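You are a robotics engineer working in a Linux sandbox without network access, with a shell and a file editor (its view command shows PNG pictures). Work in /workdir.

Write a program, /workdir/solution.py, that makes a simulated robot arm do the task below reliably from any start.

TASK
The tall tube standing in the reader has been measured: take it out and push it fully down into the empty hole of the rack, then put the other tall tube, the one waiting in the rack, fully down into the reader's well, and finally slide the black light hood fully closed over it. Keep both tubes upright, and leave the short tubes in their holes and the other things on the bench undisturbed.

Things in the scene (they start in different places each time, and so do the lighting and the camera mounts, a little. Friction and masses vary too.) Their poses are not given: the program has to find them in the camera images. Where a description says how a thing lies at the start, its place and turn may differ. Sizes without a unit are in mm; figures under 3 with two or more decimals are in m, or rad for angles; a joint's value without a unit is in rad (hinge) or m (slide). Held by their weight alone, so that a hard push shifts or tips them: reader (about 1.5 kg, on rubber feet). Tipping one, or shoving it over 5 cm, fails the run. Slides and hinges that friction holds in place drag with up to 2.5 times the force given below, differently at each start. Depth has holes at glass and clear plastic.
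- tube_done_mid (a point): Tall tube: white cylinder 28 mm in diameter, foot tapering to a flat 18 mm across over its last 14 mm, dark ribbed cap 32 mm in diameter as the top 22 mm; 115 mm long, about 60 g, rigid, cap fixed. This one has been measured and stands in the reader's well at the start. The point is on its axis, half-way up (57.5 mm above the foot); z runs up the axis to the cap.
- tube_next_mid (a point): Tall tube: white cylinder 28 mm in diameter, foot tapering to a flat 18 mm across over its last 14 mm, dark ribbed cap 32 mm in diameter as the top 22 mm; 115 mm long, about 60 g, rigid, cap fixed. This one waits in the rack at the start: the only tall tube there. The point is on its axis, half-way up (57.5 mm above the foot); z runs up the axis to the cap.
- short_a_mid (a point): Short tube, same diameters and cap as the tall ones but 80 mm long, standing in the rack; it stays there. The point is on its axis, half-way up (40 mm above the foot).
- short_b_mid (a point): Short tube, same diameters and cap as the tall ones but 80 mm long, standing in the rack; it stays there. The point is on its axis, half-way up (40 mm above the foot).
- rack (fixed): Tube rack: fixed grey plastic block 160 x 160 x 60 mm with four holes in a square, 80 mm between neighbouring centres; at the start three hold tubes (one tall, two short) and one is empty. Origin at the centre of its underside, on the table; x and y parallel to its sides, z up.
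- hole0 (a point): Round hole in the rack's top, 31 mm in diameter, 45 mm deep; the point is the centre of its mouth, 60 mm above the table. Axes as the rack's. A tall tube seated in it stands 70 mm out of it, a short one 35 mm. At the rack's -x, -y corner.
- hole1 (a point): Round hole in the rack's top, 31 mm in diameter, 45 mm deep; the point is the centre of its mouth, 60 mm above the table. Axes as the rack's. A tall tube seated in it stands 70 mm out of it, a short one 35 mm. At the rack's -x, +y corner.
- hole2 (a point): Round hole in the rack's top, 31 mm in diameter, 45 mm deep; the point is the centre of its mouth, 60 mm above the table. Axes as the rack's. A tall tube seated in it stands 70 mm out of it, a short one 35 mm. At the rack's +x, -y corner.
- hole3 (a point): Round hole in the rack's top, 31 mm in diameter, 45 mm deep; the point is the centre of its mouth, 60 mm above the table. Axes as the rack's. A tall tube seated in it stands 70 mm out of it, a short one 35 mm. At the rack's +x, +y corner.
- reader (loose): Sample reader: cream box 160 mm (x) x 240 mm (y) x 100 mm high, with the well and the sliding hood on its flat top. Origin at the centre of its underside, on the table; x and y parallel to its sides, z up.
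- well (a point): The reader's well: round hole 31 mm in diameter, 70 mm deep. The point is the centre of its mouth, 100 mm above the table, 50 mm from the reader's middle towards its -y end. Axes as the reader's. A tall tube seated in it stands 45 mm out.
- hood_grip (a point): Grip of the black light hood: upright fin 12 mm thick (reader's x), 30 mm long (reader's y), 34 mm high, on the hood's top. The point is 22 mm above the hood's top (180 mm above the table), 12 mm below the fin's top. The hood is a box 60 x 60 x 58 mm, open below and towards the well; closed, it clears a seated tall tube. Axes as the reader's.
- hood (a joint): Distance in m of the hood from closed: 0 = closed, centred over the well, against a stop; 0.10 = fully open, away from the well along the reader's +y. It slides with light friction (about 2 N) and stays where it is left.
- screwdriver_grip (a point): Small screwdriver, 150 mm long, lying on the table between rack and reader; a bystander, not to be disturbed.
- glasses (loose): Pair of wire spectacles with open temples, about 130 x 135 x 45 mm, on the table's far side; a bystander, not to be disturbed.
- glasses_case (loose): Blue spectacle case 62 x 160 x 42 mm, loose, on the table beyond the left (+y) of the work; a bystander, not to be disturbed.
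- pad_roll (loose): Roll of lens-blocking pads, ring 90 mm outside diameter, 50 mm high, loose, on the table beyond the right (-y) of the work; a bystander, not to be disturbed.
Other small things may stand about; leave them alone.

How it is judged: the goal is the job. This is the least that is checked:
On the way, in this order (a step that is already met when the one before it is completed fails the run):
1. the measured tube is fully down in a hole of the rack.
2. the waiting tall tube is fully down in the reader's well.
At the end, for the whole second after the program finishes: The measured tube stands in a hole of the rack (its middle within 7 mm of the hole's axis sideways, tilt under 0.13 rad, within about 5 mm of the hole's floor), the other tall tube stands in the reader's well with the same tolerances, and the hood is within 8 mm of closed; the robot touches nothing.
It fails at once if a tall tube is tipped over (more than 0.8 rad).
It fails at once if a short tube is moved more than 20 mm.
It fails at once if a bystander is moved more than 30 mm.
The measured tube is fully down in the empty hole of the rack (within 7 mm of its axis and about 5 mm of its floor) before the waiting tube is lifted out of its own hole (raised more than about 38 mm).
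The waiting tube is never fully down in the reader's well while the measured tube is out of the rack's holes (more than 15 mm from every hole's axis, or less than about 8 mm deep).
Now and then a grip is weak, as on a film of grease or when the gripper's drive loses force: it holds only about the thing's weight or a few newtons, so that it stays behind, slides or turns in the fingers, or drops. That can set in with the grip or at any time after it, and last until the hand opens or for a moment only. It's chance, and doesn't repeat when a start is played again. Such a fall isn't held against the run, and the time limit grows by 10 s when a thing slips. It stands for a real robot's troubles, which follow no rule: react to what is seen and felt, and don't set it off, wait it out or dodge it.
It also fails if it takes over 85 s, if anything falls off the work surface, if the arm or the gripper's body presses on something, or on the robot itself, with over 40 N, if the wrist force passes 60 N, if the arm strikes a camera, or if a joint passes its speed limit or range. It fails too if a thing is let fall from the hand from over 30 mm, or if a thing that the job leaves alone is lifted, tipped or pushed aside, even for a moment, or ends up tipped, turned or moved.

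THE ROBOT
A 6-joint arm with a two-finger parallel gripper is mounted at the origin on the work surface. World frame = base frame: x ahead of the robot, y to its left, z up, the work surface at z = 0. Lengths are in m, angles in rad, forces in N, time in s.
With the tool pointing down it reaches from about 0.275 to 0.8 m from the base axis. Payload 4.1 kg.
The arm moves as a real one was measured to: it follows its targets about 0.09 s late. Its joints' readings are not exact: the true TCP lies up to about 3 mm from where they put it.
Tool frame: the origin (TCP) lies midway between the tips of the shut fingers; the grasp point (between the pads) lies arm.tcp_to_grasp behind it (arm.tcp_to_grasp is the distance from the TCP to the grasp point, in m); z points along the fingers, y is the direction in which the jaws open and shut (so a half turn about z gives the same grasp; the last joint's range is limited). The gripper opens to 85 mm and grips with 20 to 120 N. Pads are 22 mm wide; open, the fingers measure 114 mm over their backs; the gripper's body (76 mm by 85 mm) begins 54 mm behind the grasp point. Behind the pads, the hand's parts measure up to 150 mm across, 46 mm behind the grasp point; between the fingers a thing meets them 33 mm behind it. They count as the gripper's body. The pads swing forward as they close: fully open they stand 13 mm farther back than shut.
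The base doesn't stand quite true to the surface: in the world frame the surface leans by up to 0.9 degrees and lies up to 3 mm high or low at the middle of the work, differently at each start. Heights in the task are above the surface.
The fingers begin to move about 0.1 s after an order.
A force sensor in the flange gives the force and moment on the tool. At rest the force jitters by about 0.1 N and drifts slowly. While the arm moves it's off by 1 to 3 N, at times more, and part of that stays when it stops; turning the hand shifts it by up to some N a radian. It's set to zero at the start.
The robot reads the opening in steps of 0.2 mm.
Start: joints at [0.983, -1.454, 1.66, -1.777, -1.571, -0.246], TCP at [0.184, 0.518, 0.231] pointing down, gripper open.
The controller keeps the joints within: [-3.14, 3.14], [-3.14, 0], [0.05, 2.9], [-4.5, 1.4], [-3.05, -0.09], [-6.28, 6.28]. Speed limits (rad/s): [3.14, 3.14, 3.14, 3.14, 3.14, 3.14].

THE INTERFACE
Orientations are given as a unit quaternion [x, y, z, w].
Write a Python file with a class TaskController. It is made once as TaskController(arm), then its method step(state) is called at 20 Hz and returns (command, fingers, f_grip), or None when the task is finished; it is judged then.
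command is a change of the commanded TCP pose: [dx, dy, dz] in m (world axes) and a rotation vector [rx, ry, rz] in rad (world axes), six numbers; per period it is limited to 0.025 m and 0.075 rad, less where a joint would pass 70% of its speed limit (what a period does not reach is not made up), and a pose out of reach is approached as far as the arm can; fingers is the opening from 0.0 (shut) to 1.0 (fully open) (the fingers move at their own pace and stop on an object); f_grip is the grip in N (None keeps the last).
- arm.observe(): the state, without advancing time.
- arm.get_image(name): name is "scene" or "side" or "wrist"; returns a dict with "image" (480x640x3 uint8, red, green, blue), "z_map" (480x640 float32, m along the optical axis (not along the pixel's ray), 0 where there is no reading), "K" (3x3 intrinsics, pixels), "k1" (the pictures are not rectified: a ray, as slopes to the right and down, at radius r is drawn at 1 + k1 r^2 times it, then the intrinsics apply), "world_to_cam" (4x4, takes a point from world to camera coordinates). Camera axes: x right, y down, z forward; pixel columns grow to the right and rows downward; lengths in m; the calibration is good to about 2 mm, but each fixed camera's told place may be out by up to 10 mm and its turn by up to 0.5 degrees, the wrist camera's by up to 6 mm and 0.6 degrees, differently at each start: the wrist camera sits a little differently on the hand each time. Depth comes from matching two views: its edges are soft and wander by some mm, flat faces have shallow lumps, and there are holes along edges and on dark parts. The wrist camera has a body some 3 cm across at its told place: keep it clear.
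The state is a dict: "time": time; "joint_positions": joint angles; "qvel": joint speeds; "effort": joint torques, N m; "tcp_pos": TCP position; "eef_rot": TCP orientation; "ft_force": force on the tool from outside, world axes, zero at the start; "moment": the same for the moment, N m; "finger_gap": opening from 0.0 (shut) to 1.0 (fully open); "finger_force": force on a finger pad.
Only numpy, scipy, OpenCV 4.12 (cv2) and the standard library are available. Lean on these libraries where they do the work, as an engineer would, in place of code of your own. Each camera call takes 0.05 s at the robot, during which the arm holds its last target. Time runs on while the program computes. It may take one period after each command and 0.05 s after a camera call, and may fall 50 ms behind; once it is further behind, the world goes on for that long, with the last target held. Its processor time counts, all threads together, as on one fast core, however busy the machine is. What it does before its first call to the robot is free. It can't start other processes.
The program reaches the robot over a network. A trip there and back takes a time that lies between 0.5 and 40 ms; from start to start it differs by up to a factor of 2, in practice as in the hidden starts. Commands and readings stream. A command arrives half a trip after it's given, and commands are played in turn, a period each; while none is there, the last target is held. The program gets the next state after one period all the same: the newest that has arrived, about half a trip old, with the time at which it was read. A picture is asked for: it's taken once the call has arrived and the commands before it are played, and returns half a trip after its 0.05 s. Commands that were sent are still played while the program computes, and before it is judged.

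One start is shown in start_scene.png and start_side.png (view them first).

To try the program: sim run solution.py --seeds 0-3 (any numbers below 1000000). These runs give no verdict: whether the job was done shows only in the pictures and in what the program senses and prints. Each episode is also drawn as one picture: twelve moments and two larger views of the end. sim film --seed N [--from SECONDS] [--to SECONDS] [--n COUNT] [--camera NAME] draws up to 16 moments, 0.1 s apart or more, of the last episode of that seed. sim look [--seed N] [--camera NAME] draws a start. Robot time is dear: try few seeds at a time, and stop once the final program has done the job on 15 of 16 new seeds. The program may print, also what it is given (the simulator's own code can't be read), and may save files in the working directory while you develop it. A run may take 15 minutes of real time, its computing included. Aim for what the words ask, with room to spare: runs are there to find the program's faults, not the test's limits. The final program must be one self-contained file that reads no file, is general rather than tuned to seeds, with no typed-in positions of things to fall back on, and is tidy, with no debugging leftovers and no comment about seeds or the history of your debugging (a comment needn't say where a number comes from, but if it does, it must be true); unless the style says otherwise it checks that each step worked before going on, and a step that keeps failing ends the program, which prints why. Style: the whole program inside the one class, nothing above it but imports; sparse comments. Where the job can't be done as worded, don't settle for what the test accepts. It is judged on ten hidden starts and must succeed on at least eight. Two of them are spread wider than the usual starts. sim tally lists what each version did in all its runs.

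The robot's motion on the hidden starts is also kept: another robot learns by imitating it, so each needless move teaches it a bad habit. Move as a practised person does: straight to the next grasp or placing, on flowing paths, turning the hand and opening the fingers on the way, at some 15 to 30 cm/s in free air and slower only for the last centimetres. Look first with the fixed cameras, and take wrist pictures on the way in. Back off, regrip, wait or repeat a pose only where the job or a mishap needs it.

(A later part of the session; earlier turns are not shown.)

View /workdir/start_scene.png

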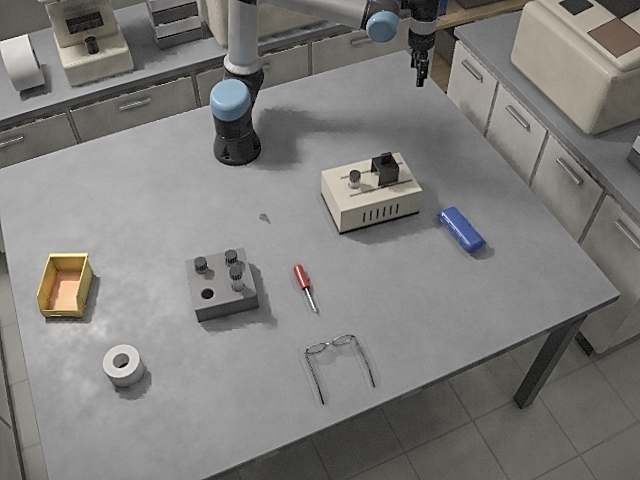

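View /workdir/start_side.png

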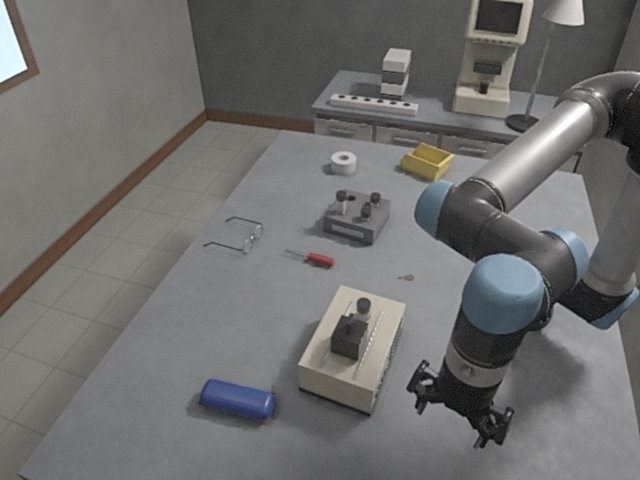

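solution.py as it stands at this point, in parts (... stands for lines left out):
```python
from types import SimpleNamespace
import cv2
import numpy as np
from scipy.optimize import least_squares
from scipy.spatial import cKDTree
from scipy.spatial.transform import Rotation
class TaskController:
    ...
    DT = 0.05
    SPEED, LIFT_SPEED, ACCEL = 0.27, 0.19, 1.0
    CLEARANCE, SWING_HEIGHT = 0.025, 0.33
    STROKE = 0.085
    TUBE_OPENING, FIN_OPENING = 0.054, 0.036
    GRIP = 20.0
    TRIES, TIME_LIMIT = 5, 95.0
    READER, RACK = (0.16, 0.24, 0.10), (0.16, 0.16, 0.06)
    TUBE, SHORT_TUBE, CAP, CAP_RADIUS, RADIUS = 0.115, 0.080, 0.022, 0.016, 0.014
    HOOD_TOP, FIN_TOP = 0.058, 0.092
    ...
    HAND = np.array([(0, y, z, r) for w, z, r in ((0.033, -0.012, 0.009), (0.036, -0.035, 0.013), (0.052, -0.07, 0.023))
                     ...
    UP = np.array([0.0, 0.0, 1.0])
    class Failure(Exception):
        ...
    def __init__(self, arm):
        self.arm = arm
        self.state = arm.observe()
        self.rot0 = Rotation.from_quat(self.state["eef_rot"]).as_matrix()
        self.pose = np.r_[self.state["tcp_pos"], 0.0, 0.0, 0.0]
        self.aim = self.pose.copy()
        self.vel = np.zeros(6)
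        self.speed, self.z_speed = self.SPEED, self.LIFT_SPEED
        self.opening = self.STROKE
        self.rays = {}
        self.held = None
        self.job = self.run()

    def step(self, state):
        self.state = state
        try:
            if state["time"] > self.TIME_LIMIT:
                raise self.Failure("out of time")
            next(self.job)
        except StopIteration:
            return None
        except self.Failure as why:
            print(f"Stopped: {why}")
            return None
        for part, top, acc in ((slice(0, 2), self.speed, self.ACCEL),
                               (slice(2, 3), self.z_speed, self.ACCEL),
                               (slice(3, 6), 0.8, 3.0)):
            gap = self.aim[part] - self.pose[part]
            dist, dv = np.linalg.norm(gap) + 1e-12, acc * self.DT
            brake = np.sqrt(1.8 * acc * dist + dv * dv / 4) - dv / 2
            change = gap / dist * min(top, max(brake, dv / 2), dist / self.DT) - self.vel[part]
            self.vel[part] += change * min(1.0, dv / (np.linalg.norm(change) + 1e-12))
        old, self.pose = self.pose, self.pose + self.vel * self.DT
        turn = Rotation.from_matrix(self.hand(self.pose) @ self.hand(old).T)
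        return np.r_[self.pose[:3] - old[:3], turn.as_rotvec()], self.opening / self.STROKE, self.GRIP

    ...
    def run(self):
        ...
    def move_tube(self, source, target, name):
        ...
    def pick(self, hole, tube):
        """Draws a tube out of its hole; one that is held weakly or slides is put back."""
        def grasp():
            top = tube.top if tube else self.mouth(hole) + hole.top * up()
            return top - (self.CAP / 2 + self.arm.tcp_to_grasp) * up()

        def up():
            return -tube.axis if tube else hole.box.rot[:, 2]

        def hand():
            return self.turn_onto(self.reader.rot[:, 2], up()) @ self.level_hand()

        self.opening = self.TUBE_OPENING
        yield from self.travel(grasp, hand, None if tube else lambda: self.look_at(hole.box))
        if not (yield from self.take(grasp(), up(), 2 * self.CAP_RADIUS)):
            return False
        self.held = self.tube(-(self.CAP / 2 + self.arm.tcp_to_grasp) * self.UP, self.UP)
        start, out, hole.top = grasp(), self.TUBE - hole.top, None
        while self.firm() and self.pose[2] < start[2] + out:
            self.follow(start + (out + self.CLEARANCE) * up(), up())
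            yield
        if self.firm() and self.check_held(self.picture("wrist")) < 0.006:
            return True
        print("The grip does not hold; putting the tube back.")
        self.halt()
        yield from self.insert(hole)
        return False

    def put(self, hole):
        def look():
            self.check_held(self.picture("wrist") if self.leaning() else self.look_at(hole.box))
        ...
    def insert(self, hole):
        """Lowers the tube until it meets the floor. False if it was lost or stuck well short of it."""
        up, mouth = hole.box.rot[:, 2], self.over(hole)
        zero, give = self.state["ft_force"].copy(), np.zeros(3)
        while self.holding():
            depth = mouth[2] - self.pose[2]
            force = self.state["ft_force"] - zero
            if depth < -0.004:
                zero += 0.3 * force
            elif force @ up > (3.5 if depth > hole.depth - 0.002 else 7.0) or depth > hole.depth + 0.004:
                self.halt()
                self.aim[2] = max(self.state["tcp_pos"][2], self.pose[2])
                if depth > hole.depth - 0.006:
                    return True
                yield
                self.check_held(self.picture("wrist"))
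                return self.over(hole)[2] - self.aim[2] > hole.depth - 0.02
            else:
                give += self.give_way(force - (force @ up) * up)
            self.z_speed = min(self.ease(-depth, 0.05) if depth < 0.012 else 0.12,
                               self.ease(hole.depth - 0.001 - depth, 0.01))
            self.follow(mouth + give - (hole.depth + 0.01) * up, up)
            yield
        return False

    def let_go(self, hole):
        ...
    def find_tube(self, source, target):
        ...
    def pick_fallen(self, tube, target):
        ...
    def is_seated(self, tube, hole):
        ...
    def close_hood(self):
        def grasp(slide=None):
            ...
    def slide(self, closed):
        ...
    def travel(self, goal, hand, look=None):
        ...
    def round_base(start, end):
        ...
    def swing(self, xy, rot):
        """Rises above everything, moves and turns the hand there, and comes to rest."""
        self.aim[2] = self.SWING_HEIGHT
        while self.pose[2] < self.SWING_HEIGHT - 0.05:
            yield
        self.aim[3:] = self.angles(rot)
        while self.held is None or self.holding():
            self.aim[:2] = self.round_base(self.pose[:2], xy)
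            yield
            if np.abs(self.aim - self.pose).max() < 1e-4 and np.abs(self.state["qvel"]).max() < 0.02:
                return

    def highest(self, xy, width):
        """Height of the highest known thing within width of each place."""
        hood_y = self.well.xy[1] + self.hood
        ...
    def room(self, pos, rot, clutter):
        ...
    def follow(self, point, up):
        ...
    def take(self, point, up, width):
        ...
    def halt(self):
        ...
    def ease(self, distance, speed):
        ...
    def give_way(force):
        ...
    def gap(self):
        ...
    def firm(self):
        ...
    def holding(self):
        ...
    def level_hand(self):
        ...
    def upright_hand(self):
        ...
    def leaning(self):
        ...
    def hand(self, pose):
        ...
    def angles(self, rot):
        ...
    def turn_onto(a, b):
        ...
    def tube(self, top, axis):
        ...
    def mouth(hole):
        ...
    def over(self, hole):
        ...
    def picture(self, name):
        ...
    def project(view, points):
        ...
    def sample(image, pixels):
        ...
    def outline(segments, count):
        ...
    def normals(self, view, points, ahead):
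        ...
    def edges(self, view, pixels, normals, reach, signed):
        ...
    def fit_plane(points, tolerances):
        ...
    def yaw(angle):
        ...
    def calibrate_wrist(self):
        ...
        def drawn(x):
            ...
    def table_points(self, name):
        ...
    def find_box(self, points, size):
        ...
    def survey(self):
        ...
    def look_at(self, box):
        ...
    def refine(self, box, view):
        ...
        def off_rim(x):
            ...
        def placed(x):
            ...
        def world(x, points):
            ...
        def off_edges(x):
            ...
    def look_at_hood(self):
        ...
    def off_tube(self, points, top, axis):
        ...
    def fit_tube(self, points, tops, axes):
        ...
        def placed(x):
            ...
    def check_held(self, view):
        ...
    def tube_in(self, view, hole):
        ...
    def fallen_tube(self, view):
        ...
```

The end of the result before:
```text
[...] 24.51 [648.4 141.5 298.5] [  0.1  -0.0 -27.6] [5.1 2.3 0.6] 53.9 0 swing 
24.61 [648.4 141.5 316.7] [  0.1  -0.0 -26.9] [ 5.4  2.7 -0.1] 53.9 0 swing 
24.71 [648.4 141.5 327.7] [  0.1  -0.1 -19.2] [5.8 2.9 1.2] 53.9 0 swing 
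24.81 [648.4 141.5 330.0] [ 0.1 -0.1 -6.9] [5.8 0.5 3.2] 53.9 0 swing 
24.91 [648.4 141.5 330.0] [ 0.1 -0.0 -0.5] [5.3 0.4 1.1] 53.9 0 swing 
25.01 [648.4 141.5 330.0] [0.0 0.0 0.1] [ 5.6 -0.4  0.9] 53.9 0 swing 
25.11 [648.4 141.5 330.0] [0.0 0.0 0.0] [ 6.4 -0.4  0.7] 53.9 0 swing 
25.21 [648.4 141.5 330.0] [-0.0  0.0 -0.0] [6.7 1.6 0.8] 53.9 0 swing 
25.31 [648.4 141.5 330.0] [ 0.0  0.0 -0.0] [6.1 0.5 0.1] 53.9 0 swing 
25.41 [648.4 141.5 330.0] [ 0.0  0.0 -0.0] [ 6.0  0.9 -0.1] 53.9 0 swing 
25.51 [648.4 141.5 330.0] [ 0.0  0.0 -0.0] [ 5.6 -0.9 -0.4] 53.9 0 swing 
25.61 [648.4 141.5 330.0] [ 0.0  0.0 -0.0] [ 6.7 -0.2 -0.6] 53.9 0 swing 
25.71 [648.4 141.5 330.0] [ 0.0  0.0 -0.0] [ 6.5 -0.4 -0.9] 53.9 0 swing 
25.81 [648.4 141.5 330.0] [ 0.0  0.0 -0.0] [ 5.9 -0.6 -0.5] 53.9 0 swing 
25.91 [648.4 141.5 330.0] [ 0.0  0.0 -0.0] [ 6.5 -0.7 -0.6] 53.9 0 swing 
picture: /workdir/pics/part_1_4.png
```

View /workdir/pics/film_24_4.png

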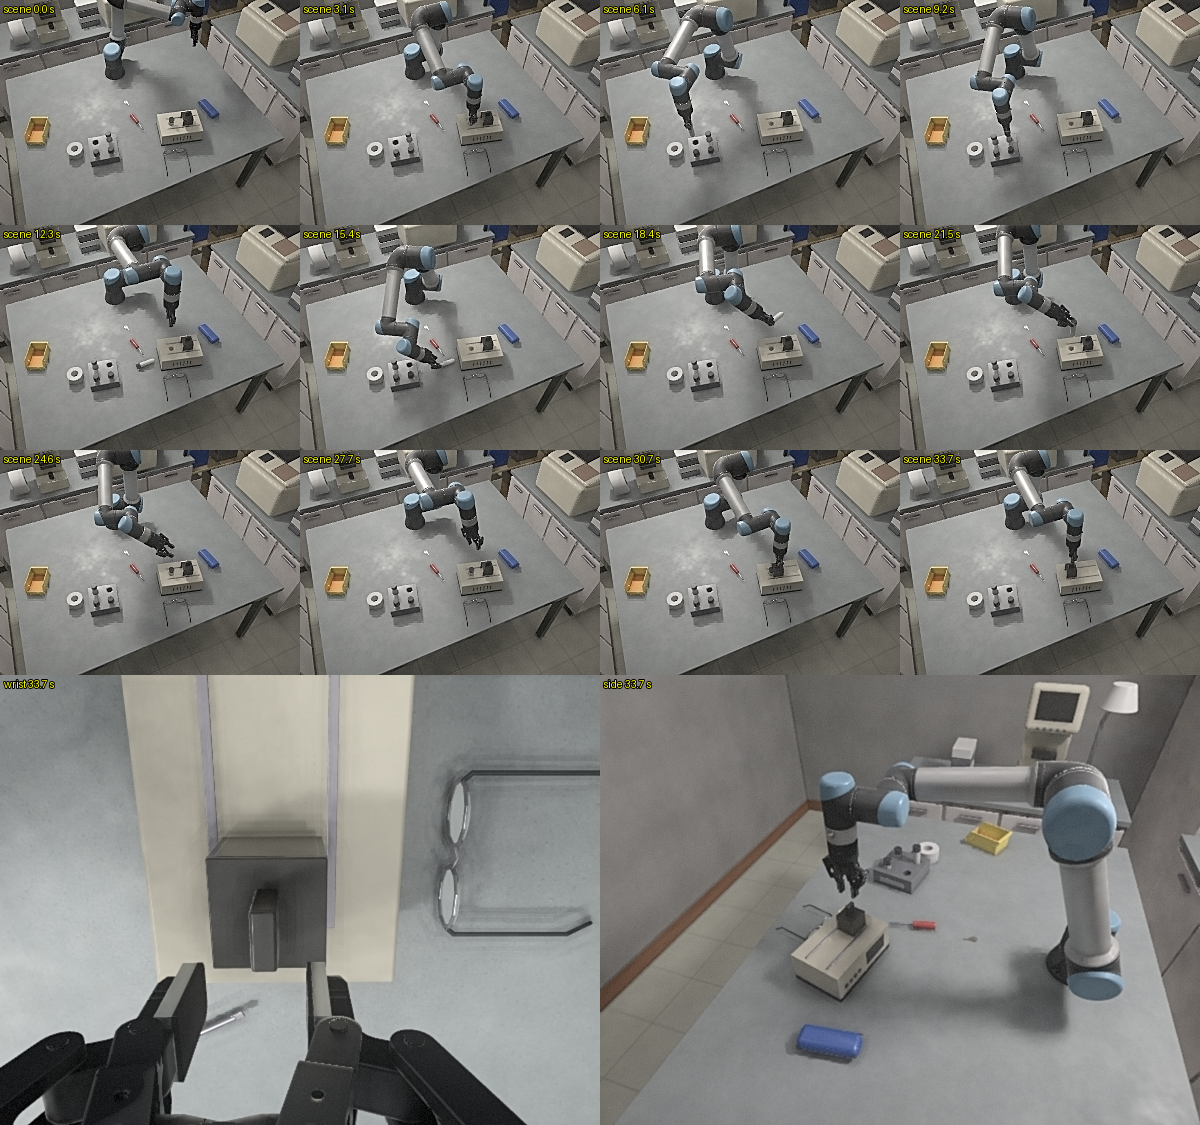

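```bash
cd /workdir; python3 - <<'E'
s=open('solution.py').read()
def rep(a,b):
    global s
    assert s.count(a)==1,(a,s.count(a))
    s=s.replace(a,b)
rep('''        self.halt()
        yield from self.insert(hole)
        return False
''','''        self.halt()
        for _ in range(2):
            yield
        self.check_held(self.picture("wrist"))
        yield from self.insert(hole)
        return False
''')
rep("        self.held = None\n","        self.held, self.weakened = None, False\n")
rep('''        self.state = state
        try:''','''        self.state = state
        self.weakened = self.held is not None and (self.weakened or not self.firm())
        try:''')
rep('''            self.follow(mouth + give''','''            if self.weakened and self.firm():  # the tube may hang lower than when last seen
                self.z_speed = min(self.z_speed, self.ease(hole.depth - 0.025 - depth, 0.02))
            self.follow(mouth + give''')
open('solution.py','w').write(s)
E
cat solution.py; awk 'length>120' solution.py | wc -l
```

```text
from types import SimpleNamespace

import cv2
import numpy as np
from scipy.optimize import least_squares
from scipy.spatial import cKDTree
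from scipy.spatial.transform import Rotation


class TaskController:
    """Swaps the tall tubes between reader and rack, then closes the hood.

    The job is one generator that yields once per period. It sets self.aim
    (position, lean about x and y, yaw); step() moves the commanded pose towards it.
    """

    DT = 0.05
    SPEED, LIFT_SPEED, ACCEL = 0.27, 0.19, 1.0
    CLEARANCE, SWING_HEIGHT = 0.025, 0.33
    STROKE = 0.085
    TUBE_OPENING, FIN_OPENING = 0.054, 0.036
    GRIP = 20.0
    TRIES, TIME_LIMIT = 5, 95.0

    READER, RACK = (0.16, 0.24, 0.10), (0.16, 0.16, 0.06)
    TUBE, SHORT_TUBE, CAP, CAP_RADIUS, RADIUS = 0.115, 0.080, 0.022, 0.016, 0.014
    HOOD_TOP, FIN_TOP = 0.058, 0.092

    # The hand as balls in the tool frame (x, y, z, radius): fingers, knuckles, body, wrist, camera.
    HAND = np.array([(0, y, z, r) for w, z, r in ((0.033, -0.012, 0.009), (0.036, -0.035, 0.013), (0.052, -0.07, 0.023))
                     for y in (-w, w)]
                    + [(0, 0, -0.11, 0.048), (0, 0, -0.17, 0.048), (0, 0, -0.26, 0.07), (0.084, 0.017, -0.142, 0.028)])
    UP = np.array([0.0, 0.0, 1.0])

    class Failure(Exception):
        pass

    def __init__(self, arm):
        self.arm = arm
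        self.state = arm.observe()
        self.rot0 = Rotation.from_quat(self.state["eef_rot"]).as_matrix()
        self.pose = np.r_[self.state["tcp_pos"], 0.0, 0.0, 0.0]
        self.aim = self.pose.copy()
        self.vel = np.zeros(6)
        self.speed, self.z_speed = self.SPEED, self.LIFT_SPEED
        self.opening = self.STROKE
        self.rays = {}
        self.held, self.weakened = None, False
        self.job = self.run()

    def step(self, state):
        self.state = state
        self.weakened = self.held is not None and (self.weakened or not self.firm())
        try:
            if state["time"] > self.TIME_LIMIT:
                raise self.Failure("out of time")
            next(self.job)
        except StopIteration:
            return None
        except self.Failure as why:
            print(f"Stopped: {why}")
            return None
        for part, top, acc in ((slice(0, 2), self.speed, self.ACCEL),
                               (slice(2, 3), self.z_speed, self.ACCEL),
                               (slice(3, 6), 0.8, 3.0)):
            gap = self.aim[part] - self.pose[part]
            dist, dv = np.linalg.norm(gap) + 1e-12, acc * self.DT
            brake = np.sqrt(1.8 * acc * dist + dv * dv / 4) - dv / 2
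            change = gap / dist * min(top, max(brake, dv / 2), dist / self.DT) - self.vel[part]
            self.vel[part] += change * min(1.0, dv / (np.linalg.norm(change) + 1e-12))
        old, self.pose = self.pose, self.pose + self.vel * self.DT
        turn = Rotation.from_matrix(self.hand(self.pose) @ self.hand(old).T)
        return np.r_[self.pose[:3] - old[:3], turn.as_rotvec()], self.opening / self.STROKE, self.GRIP

    # The job

    def run(self):
        self.calibrate_wrist()
        self.survey()
        yield from self.move_tube(self.well, self.free_hole, "measured tube")
        yield from self.move_tube(self.next_hole, self.well, "waiting tube")
        yield from self.close_hood()
        print("Done: tubes swapped and hood closed.")

    def move_tube(self, source, target, name):
        hole, tube = source, None
        for _ in range(self.TRIES):
            if hole is None:
                hole, taken = target, (yield from self.pick_fallen(tube, target))
            else:
                taken = yield from self.pick(hole, tube)
            if taken:
                hole = target
                yield from self.put(target)
            yield from self.let_go(hole)
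            hole, tube = yield from self.find_tube(source, target)
            if hole is target and self.is_seated(tube, hole):
                return
            print(f"The {name} is not in place yet.")
        raise self.Failure(f"the {name} could not be put in place in {self.TRIES} tries")

    def pick(self, hole, tube):
        """Draws a tube out of its hole; one that is held weakly or slides is put back."""
        def grasp():
            top = tube.top if tube else self.mouth(hole) + hole.top * up()
            return top - (self.CAP / 2 + self.arm.tcp_to_grasp) * up()

        def up():
            return -tube.axis if tube else hole.box.rot[:, 2]

        def hand():
            return self.turn_onto(self.reader.rot[:, 2], up()) @ self.level_hand()

        self.opening = self.TUBE_OPENING
        yield from self.travel(grasp, hand, None if tube else lambda: self.look_at(hole.box))
        if not (yield from self.take(grasp(), up(), 2 * self.CAP_RADIUS)):
            return False
        self.held = self.tube(-(self.CAP / 2 + self.arm.tcp_to_grasp) * self.UP, self.UP)
        start, out, hole.top = grasp(), self.TUBE - hole.top, None
        while self.firm() and self.pose[2] < start[2] + out:
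            self.follow(start + (out + self.CLEARANCE) * up(), up())
            yield
        if self.firm() and self.check_held(self.picture("wrist")) < 0.006:
            return True
        print("The grip does not hold; putting the tube back.")
        self.halt()
        for _ in range(2):
            yield
        self.check_held(self.picture("wrist"))
        yield from self.insert(hole)
        return False

    def put(self, hole):
        def look():
            self.check_held(self.picture("wrist") if self.leaning() else self.look_at(hole.box))

        for _ in range(self.TRIES):
            yield from self.travel(lambda: self.over(hole), self.upright_hand, look)
            if (yield from self.insert(hole)) or not self.holding():
                return
            print("The tube stuck; lifting it to try again.")
        raise self.Failure("the tube will not go into the hole")

    def insert(self, hole):
        """Lowers the tube until it meets the floor. False if it was lost or stuck well short of it."""
        up, mouth = hole.box.rot[:, 2], self.over(hole)
        zero, give = self.state["ft_force"].copy(), np.zeros(3)
        while self.holding():
            depth = mouth[2] - self.pose[2]
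            force = self.state["ft_force"] - zero
            if depth < -0.004:
                zero += 0.3 * force
            elif force @ up > (3.5 if depth > hole.depth - 0.002 else 7.0) or depth > hole.depth + 0.004:
                self.halt()
                self.aim[2] = max(self.state["tcp_pos"][2], self.pose[2])
                if depth > hole.depth - 0.006:
                    return True
                yield
                self.check_held(self.picture("wrist"))
                return self.over(hole)[2] - self.aim[2] > hole.depth - 0.02
            else:
                give += self.give_way(force - (force @ up) * up)
            self.z_speed = min(self.ease(-depth, 0.05) if depth < 0.012 else 0.12,
                               self.ease(hole.depth - 0.001 - depth, 0.01))
            if self.weakened and self.firm():  # the tube may hang lower than when last seen
                self.z_speed = min(self.z_speed, self.ease(hole.depth - 0.025 - depth, 0.02))
            self.follow(mouth + give - (hole.depth + 0.01) * up, up)
            yield
        return False

    def let_go(self, hole):
        """Opens the hand and raises it just clear of a tube in the hole."""
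        if not self.holding():
            self.halt()
        self.opening, self.held = self.TUBE_OPENING, None
        while self.gap() < 2 * self.CAP_RADIUS + 0.004:
            yield
        up, start = hole.box.rot[:, 2], self.aim[:3].copy()
        clear = self.mouth(hole)[2] + self.TUBE - hole.depth
        while self.pose[2] < clear:
            self.follow(start + (clear + self.CLEARANCE - start[2]) * up, up)
            yield
        if self.leaning():
            yield from self.swing(self.pose[:2].copy(), self.level_hand())

    def find_tube(self, source, target):
        """The hole that the tube stands in (None if it lies loose), and the tube."""
        stops = [(self.pose[:2].copy(), None), (self.mouth(target)[:2], target.box), (self.mouth(source)[:2], source.box)]
        if target.box.doubt:
            stops.insert(0, stops.pop(1))
        for stop in [None] + stops:
            if stop:
                yield from self.swing(stop[0], self.level_hand())
            view = self.look_at(stop[1]) if stop and stop[1] else self.picture("wrist")
            for hole in (target, source):
                hole.top = None
                tube = self.tube_in(view, hole)
                if tube:
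                    hole.top = (tube.top - self.mouth(hole)) @ hole.box.rot[:, 2]
                    return hole, tube
            tube = stop and self.fallen_tube(view)
            while tube:
                for _ in range(5):
                    yield
                before, tube = tube, self.fallen_tube(self.picture("wrist"))
                if tube and np.linalg.norm(tube.top - before.top) < 0.002:
                    return None, tube
        raise self.Failure("the tube was lost and cannot be found")

    def pick_fallen(self, tube, target):
        """Takes a fallen tube by its cap, the hand leaning one way, and rights it by leaning the other way."""
        up = self.reader.rot[:, 2]
        hinge = np.cross(-up, tube.axis) + 1e-4 * self.level_hand()[:, 1]
        hinge /= np.linalg.norm(hinge)
        fall = np.arccos(np.clip(-up @ tube.axis, -1.0, 1.0))
        clutter = cKDTree(self.clutter[self.off_tube(self.clutter, tube.top, tube.axis) > 0.008])
        plans = []
        for share in (0.5, 0.6, 0.4, 0.3):
            z = Rotation.from_rotvec(share * fall * hinge).apply(-up)
            for y in (hinge, -hinge):
                rot = np.c_[np.cross(y, z), y, z]
                pos = tube.top + self.CAP / 2 * tube.axis + 0.007 * z
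                held = self.tube((tube.top - pos) @ rot, tube.axis @ rot)
                room = self.room(pos, rot, clutter)
                for spin in np.arange(-6, 6) * np.pi / 6 if room > 0 else ():
                    upright = Rotation.from_rotvec(spin * up).as_matrix() @ self.turn_onto(tube.axis, -up) @ rot
                    seated = self.mouth(target) - target.depth * up - upright @ held.foot
                    margin = self.room(seated, upright, clutter)
                    turning = abs(self.angles(rot)[2]) + abs(self.angles(upright)[2] - self.angles(rot)[2])
                    if margin > 0:
                        merit = min(room, 0.006) + min(margin, 0.015) - 0.02 * abs(share - 0.5) - 0.001 * turning
                        plans.append((merit, pos, rot, held, upright))
        if not plans:
            raise self.Failure("the fallen tube lies where the hand has no room to take it")
        _, pos, rot, held, upright = max(plans, key=lambda plan: plan[0])
        yield from self.swing(pos[:2], rot)
        if not (yield from self.take(pos, self.UP, 2 * self.CAP_RADIUS)):
            return False
        self.held = held
        yield from self.swing((self.mouth(target) - upright @ held.foot)[:2], upright)
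        return self.holding()

    def is_seated(self, tube, hole):
        middle = ((tube.top + tube.foot) / 2 - self.mouth(hole)) @ hole.box.rot
        return (np.linalg.norm(middle[:2]) < 0.005 and middle[2] < self.TUBE / 2 - hole.depth + 0.003
                and -tube.axis @ hole.box.rot[:, 2] > np.cos(0.11))

    def close_hood(self):
        def grasp(slide=None):
            y = self.well.xy[1] + (self.hood if slide is None else slide)
            return self.reader.pos + self.reader.rot @ [0.0, y, self.HOOD_TOP + 0.009]

        for _ in range(self.TRIES):
            self.opening = self.FIN_OPENING
            yield from self.travel(grasp, self.level_hand, self.look_at_hood)
            up = self.reader.rot[:, 2]
            if (yield from self.take(grasp(), up, 0.012)):
                yield from self.slide(grasp(0.0))
            self.opening = self.FIN_OPENING
            while self.gap() < 0.017:
                yield
            self.aim[:3] = self.pose[:3] + 0.06 * up
            while self.aim[2] - self.pose[2] > 1e-4:
                yield
            self.look_at_hood()
            if self.hood < 0.0045:
                return
        raise self.Failure("the hood will not close")

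    def slide(self, closed):
        along = -self.reader.rot[:, 1]
        zero, give, drag = self.state["ft_force"].copy(), np.zeros(3), 0.0
        while self.gap() > 0.007:
            left = (closed - self.pose[:3]) @ along
            force = self.state["ft_force"] - zero
            push = -force @ along
            if left > 0.006:
                drag += 0.3 * (push - drag)
            if push > 14.0 or (left <= 0.006 and push > drag + 3.5) or left < -0.005:
                break
            give += self.give_way(force + push * along)
            self.speed = min(0.15, self.ease(left - 0.004, 0.015))
            self.aim[:3] = closed + give + 0.007 * along
            self.aim[2] -= (left + 0.007) * along[2]
            yield
        self.halt()

    # Motion

    def travel(self, goal, hand, look=None):
        """Brings the hand over goal() above all that is in the way; calls look() on the way in."""
        under_way = False
        while self.held is None or self.holding():
            end = goal()[:2]
            via = self.round_base(self.pose[:2], end)
            hang, width = ((-self.hand(self.aim) @ self.held.foot)[2], 0.032) if self.held else (0.0, 0.055)
            way = np.linspace(self.pose[:2], via, 80)
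            along = np.linalg.norm(way - way[0], axis=1)
            floor = np.maximum(self.highest(way, width), self.rack.pos[2]) + hang
            self.aim[2] = floor.max() + self.CLEARANCE
            under_way = under_way or np.all(floor + 0.004 - self.pose[2] < 0.5 * along)
            if under_way:
                self.aim[:2] = via
                self.aim[3:] = self.angles(hand())
                left = np.linalg.norm(end - self.pose[:2])
                if look and left < 0.03:
                    look()
                    look = None
                    continue
                if left < 0.008 and np.linalg.norm(self.aim[3:] - self.pose[3:]) < 0.03:
                    return
            yield

    @staticmethod
    def round_base(start, end):
        """The end, swung outwards about the start while the straight way would come too near the base."""
        way, radius = end - start, np.linalg.norm(start)
        keep_out = min(0.32, 0.99 * radius, 0.99 * np.linalg.norm(end))
        nearest = start + np.clip(-start @ way / (way @ way + 1e-12), 0.0, 1.0) * way
        if np.linalg.norm(nearest) >= keep_out:
            return end
        heading = np.arctan2(-start[1], -start[0])
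        heading += np.copysign(np.arcsin(keep_out / radius), way[0] * start[1] - way[1] * start[0])
        return start + np.linalg.norm(way) * np.array([np.cos(heading), np.sin(heading)])
< truncated lines 325-494 >
... 1, step.shape[1] - 2)
        a, b, c = (step[np.arange(len(best)), best + k] for k in (-1, 0, 1))
        offset = offsets[best + 2] + 0.25 * np.clip((c - a) / np.maximum(2 * b - a - c, 1e-3), -2, 2)
        inside = np.all((pixels > 5) & (pixels < (635, 475)), axis=1)
        return pixels + offset[:, None] * normals, np.clip(b / 10, 0.0, 1.0) * inside

    @staticmethod
    def fit_plane(points, tolerances):
        """Coefficients of z = a x + b y + c for the level that most points share."""
        terms = np.c_[points[:, :2], np.ones(len(points))]
        plane = np.array([0.0, 0.0, np.median(points[:, 2])])
        for tolerance in tolerances:
            near = np.abs(points[:, 2] - terms @ plane) < tolerance
            plane = np.linalg.lstsq(terms[near], points[near, 2], rcond=None)[0]
        return plane

    @staticmethod
    def yaw(angle):
        c, s = np.cos(angle), np.sin(angle)
        return np.array([[c, -s, 0.0], [s, c, 0.0], [0.0, 0.0, 1.0]])

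    def calibrate_wrist(self):
        """Finds how the wrist camera really sits on the hand from the outline of the open pads."""
        view = self.picture("wrist")
        rot, pos = view.rot, view.pos = self.told_mount
        segments = []
        for s in (-1, 1):
            x, y, z = 0.0098, s * self.STROKE / 2, -0.013
            for ends in (((x, y + s * 0.005, z), (x, y + s * 0.0015, z)),
                         ((0.007, y, z), (-0.006, y, z)),
                         ((-x, y, z - 0.004), (-x, y, z - 0.02))):
                segments.append(ends[::-s])
        points, ahead = self.outline(segments, 10)
        normals = self.normals(view, points, ahead)
        steps = np.linspace(-0.008, 0.008, 25)
        shifts = np.stack(np.meshgrid(steps, steps, steps[::2]), -1).reshape(-1, 1, 3)
        pixels = self.project(view, points - shifts)
        contrast = self.sample(view.grey, pixels + 2 * normals) - self.sample(view.grey, pixels - 2 * normals)
        x = np.r_[shifts[np.clip(contrast, -15, 15).mean(1).argmax(), 0], 0.0, 0.0, 0.0]
        spread = np.repeat([0.003, 0.005], 3)

        def drawn(x):
            view.rot, view.pos = Rotation.from_rotvec(x[3:]).as_matrix() @ rot, pos + x[:3]
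            return self.project(view, points)

        for reach in (4, 2):
            found, weight = self.edges(view, drawn(x), normals, reach, True)
            x = least_squares(lambda x: np.r_[((drawn(x) - found) * normals).sum(1) * weight, 0.5 * x / spread],
                              x, loss="soft_l1", f_scale=0.5, x_scale=spread).x
        miss = np.abs(((drawn(x) - found) * normals).sum(1))
        if np.mean((miss < 1.0) & (weight > 0.3)) > 0.6:
            self.mount = view.rot, view.pos
        else:
            print("The pads' outline is unclear; using the wrist camera's told mount.")

    def table_points(self, name):
        """A fixed camera's points over the work area, with z as the height above the table."""
        p = self.picture(name).points.reshape(-1, 3)
        p = p[(p[:, 0] > 0.12) & (np.hypot(p[:, 0], p[:, 1]) < 0.95) & (np.abs(p[:, 2] - 0.085) < 0.135)]
        plane = self.fit_plane(p[::5], (0.03, 0.015, 0.008))
        p[:, 2] -= p[:, :2] @ plane[:2] + plane[2]
        return p

    def find_box(self, points, size):
        """Matches the box's top face against a plan of the points at its height."""
        cell = 0.006
        xy = points[np.abs(points[:, 2] - size[2]) < 0.012, :2]
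        best = SimpleNamespace(score=0.0)
        if len(xy) < 50:
            return best
        corner = xy.min(0) - 5 * cell
        index = ((xy - corner) / cell).astype(int)
        plan = np.zeros(index.max(0) + 6, np.float32)
        plan[index[:, 0], index[:, 1]] = 1.0
        plan = cv2.morphologyEx(plan, cv2.MORPH_CLOSE, np.ones((3, 3)))
        grid = np.dstack(np.mgrid[-28:29, -28:29]) * cell
        for angle in np.radians(np.arange(0, 90 if size[0] == size[1] else 180, 4)):
            outside = (np.abs(grid @ self.yaw(angle)[:2, :2]) - np.array(size[:2]) / 2).max(-1)
            kernel = np.clip(-outside / cell, -1, 1) * (outside < 0.02) / (outside < 0).sum()
            score = cv2.filter2D(plan, -1, kernel, borderType=cv2.BORDER_CONSTANT)
            if score.max() > best.score:
                centre = corner + (np.array(np.unravel_index(score.argmax(), score.shape)) + 0.5) * cell
                best = SimpleNamespace(score=score.max(), size=size, doubt=0.02,
                                       pos=np.r_[centre, size[2]], rot=self.yaw(angle))
        return best

    def survey(self):
        """Finds reader, hood, rack and tubes roughly. A box's pos is the centre of its top."""
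        for camera in ("scene", "side", "scene"):
            points = self.table_points(camera)
            self.reader, self.rack = self.find_box(points, self.READER), self.find_box(points, self.RACK)
            if min(self.reader.score, self.rack.score) < 0.35:
                continue
            p = (points - self.reader.pos) @ self.reader.rot
            hood = p[(np.abs(p[:, 0]) < 0.045) & (np.abs(p[:, 1]) < 0.12) & (p[:, 2] > self.HOOD_TOP - 0.008), 1]
            p = (points - self.rack.pos) @ self.rack.rot
            places = 0.04 * np.array([(-1, -1), (-1, 1), (1, -1), (1, 1)])
            tops = [np.sort(np.r_[np.zeros(4), p[np.linalg.norm(p[:, :2] - xy, axis=1) < 0.026, 2]])[-4] for xy in places]
            order = np.argsort(tops)
            if len(hood) > 15 and min(np.diff(np.sort(tops))[[0, 2]]) > 0.01:
                break
        else:
            raise self.Failure("the fixed cameras do not show the reader and a rack with one free hole and one tall tube")
        if np.median(hood) < 0:
            self.reader.rot = self.reader.rot @ self.yaw(np.pi)
        self.well = SimpleNamespace(box=self.reader, xy=np.array([0.0, -0.05]), depth=0.07, top=self.TUBE - 0.07)
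        self.hood = abs(np.median(hood)) - self.well.xy[1]
        self.holes = [SimpleNamespace(box=self.rack, xy=places[i], depth=0.045, top=self.SHORT_TUBE - 0.045) for i in order]
        self.free_hole, self.next_hole = self.holes[0], self.holes[3]
        self.free_hole.top, self.next_hole.top = None, self.TUBE - 0.045
        self.bystanders = points[points[:, 2] > self.highest(points[:, :2], 0.0) + 0.035]
        self.side = np.copysign(1.0, self.rot0[:, 0] @ self.reader.rot[:, 1])

    def look_at(self, box):
        for _ in range(self.TRIES):
            view = self.picture("wrist")
            if self.refine(box, view):
                return view
        raise self.Failure(f"the wrist camera does not find the {'rack' if box is self.rack else 'reader'}")

    def refine(self, box, view):
        """Fits the box's top face in a wrist view: by depth first, then by the colour edges."""
        half = np.array(box.size[:2]) / 2
        p = (view.points - box.pos) @ box.rot
        near = (np.abs(p[..., 0]) < half[0] + 0.035) & (np.abs(p[..., 1]) < half[1] + 0.035)
        face = p[near & (np.abs(p[..., 2]) < 0.018)][::8]
        if len(face) < 200:
            return False
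        plane = self.fit_plane(face, (0.005, 0.002))
        height = p[..., 2] - p[..., :2] @ plane[:2] - plane[2]
        contours, _ = cv2.findContours(np.uint8(near & (height > -0.004)), cv2.RETR_EXTERNAL, cv2.CHAIN_APPROX_NONE)
        u, v = np.vstack(contours)[:, 0].T
        by_drop = cv2.dilate(np.uint8(height < -0.008), np.ones((7, 7)))
        rim = p[v, u, :2][(height[v, u] < 0.004) & (by_drop[v, u] > 0)]
        shrink = 0.0063 * (view.pos[2] - box.pos[2])  # soft depth edges make the face look smaller

        def off_rim(x):
            return (np.abs((rim - x[:2]) @ self.yaw(x[2])[:2, :2]) - half).max(1) + shrink

        x = np.zeros(3)
        for scale in (0.005, 0.001):
            x = least_squares(lambda x: np.r_[off_rim(x), 0.05 * x], x, loss="cauchy", f_scale=scale, xtol=1e-3).x
        if np.sum(np.abs(off_rim(x)) < 0.002) < 100:
            return False
        tilt = Rotation.from_rotvec([plane[1], -plane[0], 0.0]).as_matrix()

        def placed(x):
            return box.pos + box.rot @ [x[0], x[1], x[:2] @ plane[:2] + plane[2]], box.rot @ tilt @ self.yaw(x[2])

        def world(x, points):
            pos, rot = placed(x)
            return pos + points @ rot.T

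        corners = np.c_[half * [(-1, -1), (1, -1), (1, 1), (-1, 1)], np.full(4, -0.0007)]
        points, ahead = self.outline(list(zip(corners, np.roll(corners, 1, axis=0))), 40)
        pixels = self.project(view, world(x, points))
        normals = self.normals(view, world(x, points), world(x, ahead))
        found, weight = self.edges(view, pixels, normals, 3, False)
        weight *= self.sample(cv2.dilate(np.uint8(height > 0.01), np.ones((7, 7))), pixels[None] / 2)[0] == 0
        rough, spread = x, np.array([0.0005, 0.0005, 0.005])

        def off_edges(x):
            miss = ((self.project(view, world(x, points)) - found) * normals).sum(1)
            return np.r_[miss * weight, (x - rough) / spread]

        x = least_squares(off_edges, x, loss="soft_l1", f_scale=0.5, x_scale=spread, ftol=1e-3).x
        (box.pos, box.rot), box.doubt = placed(x), 0.0
        return True

    def look_at_hood(self):
        for _ in range(self.TRIES):
            p = (self.look_at(self.reader).points - self.reader.pos) @ self.reader.rot
            fin = p[(np.abs(p[..., 0]) < 0.008) & (np.abs(p[..., 1]) < 0.1) & (np.abs(p[..., 2] - self.FIN_TOP) < 0.003)]
            if len(fin) > 40:
                self.hood = np.percentile(fin[:, 1], [2, 98]).mean() - self.well.xy[1]
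                return
        raise self.Failure("the wrist camera does not find the hood's grip")

    def off_tube(self, points, top, axis):
        """Signed distance of points from a tube's surface; axis runs from the cap's top to the foot."""
        along = ((points - top) * axis).sum(-1)
        radial = np.sqrt(np.maximum(((points - top) ** 2).sum(-1) - along ** 2, 0.0))
        cap = np.maximum(radial - self.CAP_RADIUS, np.abs(along - self.CAP / 2) - self.CAP / 2)
        radius = np.interp(along, [self.TUBE - 0.014, self.TUBE], [self.RADIUS, 0.009])
        return np.minimum(cap, np.maximum(radial - radius, np.abs(along - self.TUBE / 2) - self.TUBE / 2))

    def fit_tube(self, points, tops, axes):
        """Fits a tall tube to the points, starting from the best of the guesses; None if none is there."""
        if len(points) < 60:
            return None
        few = points[::len(points) // 250 + 1]
        best = np.minimum(np.abs(self.off_tube(few, tops[:, None], axes[:, None])), 0.005).sum(1).argmin()
        top, axis = tops[best], axes[best]
        points = points[np.abs(self.off_tube(points, top, axis)) < 0.008]
        if len(points) < 60:
            return None
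        points = points[::len(points) // 600 + 1]
        across = np.linalg.svd(axis[None])[2][1:]

        def placed(x):
            turned = axis + x[3:] @ across / self.TUBE
            return top + x[:3], turned / np.linalg.norm(turned)

        x = least_squares(lambda x: np.r_[self.off_tube(points, *placed(x)), 0.1 * x], np.zeros(5),
                          loss="cauchy", f_scale=0.001, ftol=1e-3, max_nfev=15).x
        top, axis = placed(x)
        on = points[np.abs(self.off_tube(points, top, axis)) < 0.002]
        if len(on) < 50 or len(on) < 0.6 * len(points):
            return None
        return self.tube(top, axis)

    def check_held(self, view):
        """Measures the tube in the tool frame. Returns how far its foot has shifted."""
        p = (view.points - view.tool_pos) @ view.tool_rot
        grasp = self.held.top + self.CAP / 2 * self.held.axis
        p = p[(np.abs(p[..., 1]) < 0.012) & (p[..., 2] > -0.045) & (((p - grasp) ** 2).sum(-1) < 0.125 ** 2)]
        pitch, slid = (a.reshape(-1, 1) for a in np.meshgrid(np.arange(-12, 13) * 0.07, np.arange(-4, 8) * 0.004))
        pitch += np.arctan2(self.held.axis[0], self.held.axis[2])
        axes = np.c_[np.sin(pitch), 0 * pitch, np.cos(pitch)]
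        tube = self.fit_tube(p, grasp + (slid - self.CAP / 2) * axes, axes)
        if tube is None:
            return np.inf
        shift = np.linalg.norm(tube.foot - self.held.foot)
        self.held = tube
        return shift

    def tube_in(self, view, hole):
        """The tall tube that stands in the hole, or None."""
        up = hole.box.rot[:, 2]
        p = (view.points - self.mouth(hole)) @ hole.box.rot
        p = view.points[(p[..., 0] ** 2 + p[..., 1] ** 2 < 0.03 ** 2) & (p[..., 2] > 0.006) & (p[..., 2] < 0.12)]
        p = p[np.abs((p - view.tool_pos) @ view.tool_rot[:, 1]) < self.gap() / 2 - 0.004]
        heights = np.arange(self.TUBE - hole.depth, self.TUBE, 0.005)[:, None]
        tube = self.fit_tube(p, self.mouth(hole) + heights * up, np.tile(-up, (len(heights), 1)))
        if tube is None:
            return None
        foot = (tube.foot - self.mouth(hole)) @ hole.box.rot
        return tube if np.linalg.norm(foot[:2]) < 0.015 and -hole.depth - 0.006 < foot[2] < 0.003 else None

    def fallen_tube(self, view):
        """A tall tube among the things in view that are not known, or None."""
        p, grey = view.points, view.grey[::2, ::2]
        height = p[..., 2] - self.highest(p[..., :2].reshape(-1, 2), 0.005).reshape(grey.shape)
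        loose = cv2.morphologyEx(np.uint8((height > 0.007) & (p[..., 2] < view.tool_pos[2] - 0.05)),
                                 cv2.MORPH_OPEN, np.ones((2, 2)))
        ridge = p[..., 2] > cv2.dilate(np.nan_to_num(p[..., 2], nan=-1.0), np.ones((5, 5))) - 0.002
        heading, dip = (a.ravel() for a in np.meshgrid(np.arange(30) * np.pi / 15, [-0.3, 0.0, 0.3, 0.6, 1.0, 1.5]))
        axes = np.c_[np.cos(dip) * np.cos(heading), np.cos(dip) * np.sin(heading), -np.sin(dip)]
        count, labels = cv2.connectedComponents(loose)
        for label in range(1, count):
            blob = (labels == label) & np.isfinite(height)
            if blob.sum() < 400:
                continue
            caps = p[blob & ridge & (grey < np.percentile(grey[blob], 40))]
            caps = caps[::len(caps) // 30 + 1] - self.CAP_RADIUS * self.UP
            tops = (caps[:, None] - self.CAP / 2 * axes).reshape(-1, 3)
            tube = self.fit_tube(p[blob], tops, np.tile(axes, (len(caps), 1))) if len(caps) else None
            tube = tube and self.fit_tube(p[blob], tube.top[None], tube.axis[None])
            if tube is None:
                continue
            on = np.abs(self.off_tube(p[blob], tube.top, tube.axis)) < 0.002
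            along, shade = (p[blob][on] - tube.top) @ tube.axis, grey[blob][on]
            cap, body = shade[along < self.CAP], shade[along > 0.08]
            if min(len(cap), len(body)) > 0.1 * len(shade) and np.median(cap) < 0.75 * np.median(body):
                self.clutter = np.vstack([self.bystanders, p[(loose > 0) & np.isfinite(height)]])
                return tube
        return None
5
```

```bash
cd /workdir; python3 - <<'E'
s=open('solution.py').read()
def rep(a,b):
    global s
    assert s.count(a)==1,(a,s.count(a))
    s=s.replace(a,b)
rep('''np.abs(self.state["qvel"]).max() < 0.02:
                return
''','''np.abs(self.state["qvel"]).max() < 0.02:
                # Motion that the arm could not follow is not made up, so go on from where it is.
                self.pose[:3] = self.aim[:3] = self.state["tcp_pos"]
                self.pose[3:] = self.angles(Rotation.from_quat(self.state["eef_rot"]).as_matrix())
                return
''')
i=s.index("    HAND = ");j=s.index("    UP = ")
s=s[:i]+'''    HAND = np.array([(0, 0.033, -0.012, 0.009), (0, -0.033, -0.012, 0.009),
                     (0, 0.036, -0.035, 0.013), (0, -0.036, -0.035, 0.013),
                     (0, 0.052, -0.07, 0.023), (0, -0.052, -0.07, 0.023),
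                     (0, 0, -0.11, 0.048), (0, 0, -0.17, 0.048), (0, 0, -0.26, 0.07),
                     (0.084, 0.017, -0.142, 0.028)])
'''+s[j:]
rep('''(self.pose[:2].copy(), None), (self.mouth(target)[:2], target.box), (self.mouth(source)[:2], source.box)]''','''(self.pose[:2].copy(), None)] + [(self.mouth(hole)[:2], hole.box) for hole in (target, source)]''')
rep('''            tops = [np.sort(np.r_[np.zeros(4), p[np.linalg.norm(p[:, :2] - xy, axis=1) < 0.026, 2]])[-4] for xy in places]
''','''            heights = [p[np.linalg.norm(p[:, :2] - xy, axis=1) < 0.026, 2] for xy in places]
            tops = [np.sort(np.r_[np.zeros(4), h])[-4] for h in heights]
''')
rep("the fixed cameras do not show the reader and a rack with one free hole and one tall tube","the fixed cameras do not show the reader, or a rack with a free hole and a tall tube")
rep('''        self.holes = [SimpleNamespace(box=self.rack, xy=places[i], depth=0.045, top=self.SHORT_TUBE - 0.045) for i in order]''','''        self.holes = [SimpleNamespace(box=self.rack, xy=places[i], depth=0.045, top=self.SHORT_TUBE - 0.045)
                      for i in order]''')
rep('''            fin = p[(np.abs(p[..., 0]) < 0.008) & (np.abs(p[..., 1]) < 0.1) & (np.abs(p[..., 2] - self.FIN_TOP) < 0.003)]''','''            fin = p[np.all(np.abs(p - (0.0, 0.0, self.FIN_TOP)) < (0.008, 0.1, 0.003), axis=-1)]''')
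rep('''        for _ in range(self.TRIES):
            self.opening = self.FIN_OPENING
''','''        self.opening = self.FIN_OPENING
        for _ in range(self.TRIES):
''')
rep('''            if self.hood < 0.0045:
                return
''','''            if self.hood < 0.0045:
                return
            print("The hood is not closed yet.")
''')
rep('''Returns how far its foot has shifted."""''','''Returns how far its foot has shifted (inf if not seen)."""''')
open('solution.py','w').write(s)
E
awk 'length>120' solution.py; grep -n print solution.py; sim run solution.py --seeds 100-107
```

```text
63:            print(f"Stopped: {why}")
85:        print("Done: tubes swapped and hood closed.")
101:            print(f"The {name} is not in place yet.")
127:        print("The grip does not hold; putting the tube back.")
143:            print("The tube stuck; lifting it to try again.")
270:            print("The hood is not closed yet.")
553:            print("The pads' outline is unclear; using the wrist camera's told mount.")
seed 100: ran (18.32 s)
  peaks (forces smoothed over 0.04 s; joint_speed as a share of its limit): {'wrist_N': 12.32, 'joint_speed': 0.19}
  printed:
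    Done: tubes swapped and hood closed.
seed 101: ran (20.4 s)
  peaks (forces smoothed over 0.04 s; joint_speed as a share of its limit): {'wrist_N': 9.93, 'joint_speed': 0.41}
  printed:
    Done: tubes swapped and hood closed.
seed 102: ran (17.82 s)
  peaks (forces smoothed over 0.04 s; joint_speed as a share of its limit): {'wrist_N': 9.77, 'joint_speed': 0.35}
  printed:
    Done: tubes swapped and hood closed.
seed 103: ran (22.93 s, 0.08 s of it while the program computed)
  peaks (forces smoothed over 0.04 s; joint_speed as a share of its limit): {'wrist_N': 8.51, 'joint_speed': 0.43}
  printed:
    Done: tubes swapped and hood closed.
seed 104: ran (16.92 s)
  peaks (forces smoothed over 0.04 s; joint_speed as a share of its limit): {'wrist_N': 9.34, 'joint_speed': 0.29}
  printed:
    Done: tubes swapped and hood closed.
seed 105: ran (17.79 s)
  peaks (forces smoothed over 0.04 s; joint_speed as a share of its limit): {'wrist_N': 9.84, 'joint_speed': 0.41}
  printed:
    Done: tubes swapped and hood closed.
seed 106: ran (20.47 s)
  peaks (forces smoothed over 0.04 s; joint_speed as a share of its limit): {'wrist_N': 8.48, 'joint_speed': 0.4}
  printed:
    Done: tubes swapped and hood closed.
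seed 107: ran (16.98 s)
  peaks (forces smoothed over 0.04 s; joint_speed as a share of its limit): {'wrist_N': 11.41, 'joint_speed': 0.43}
  printed:
    Done: tubes swapped and hood closed.
seed 100 drawn, picture: /workdir/pics/film_33_100.png
seed 101 drawn, picture: /workdir/pics/film_33_101.png
seed 102 drawn, picture: /workdir/pics/film_33_102.png
seed 103 drawn, picture: /workdir/pics/film_33_103.png
seed 104 drawn, picture: /workdir/pics/film_33_104.png
seed 105 drawn, picture: /workdir/pics/film_33_105.png
seed 106 drawn, picture: /workdir/pics/film_33_106.png
seed 107 drawn, picture: /workdir/pics/film_33_107.png
8 run
```

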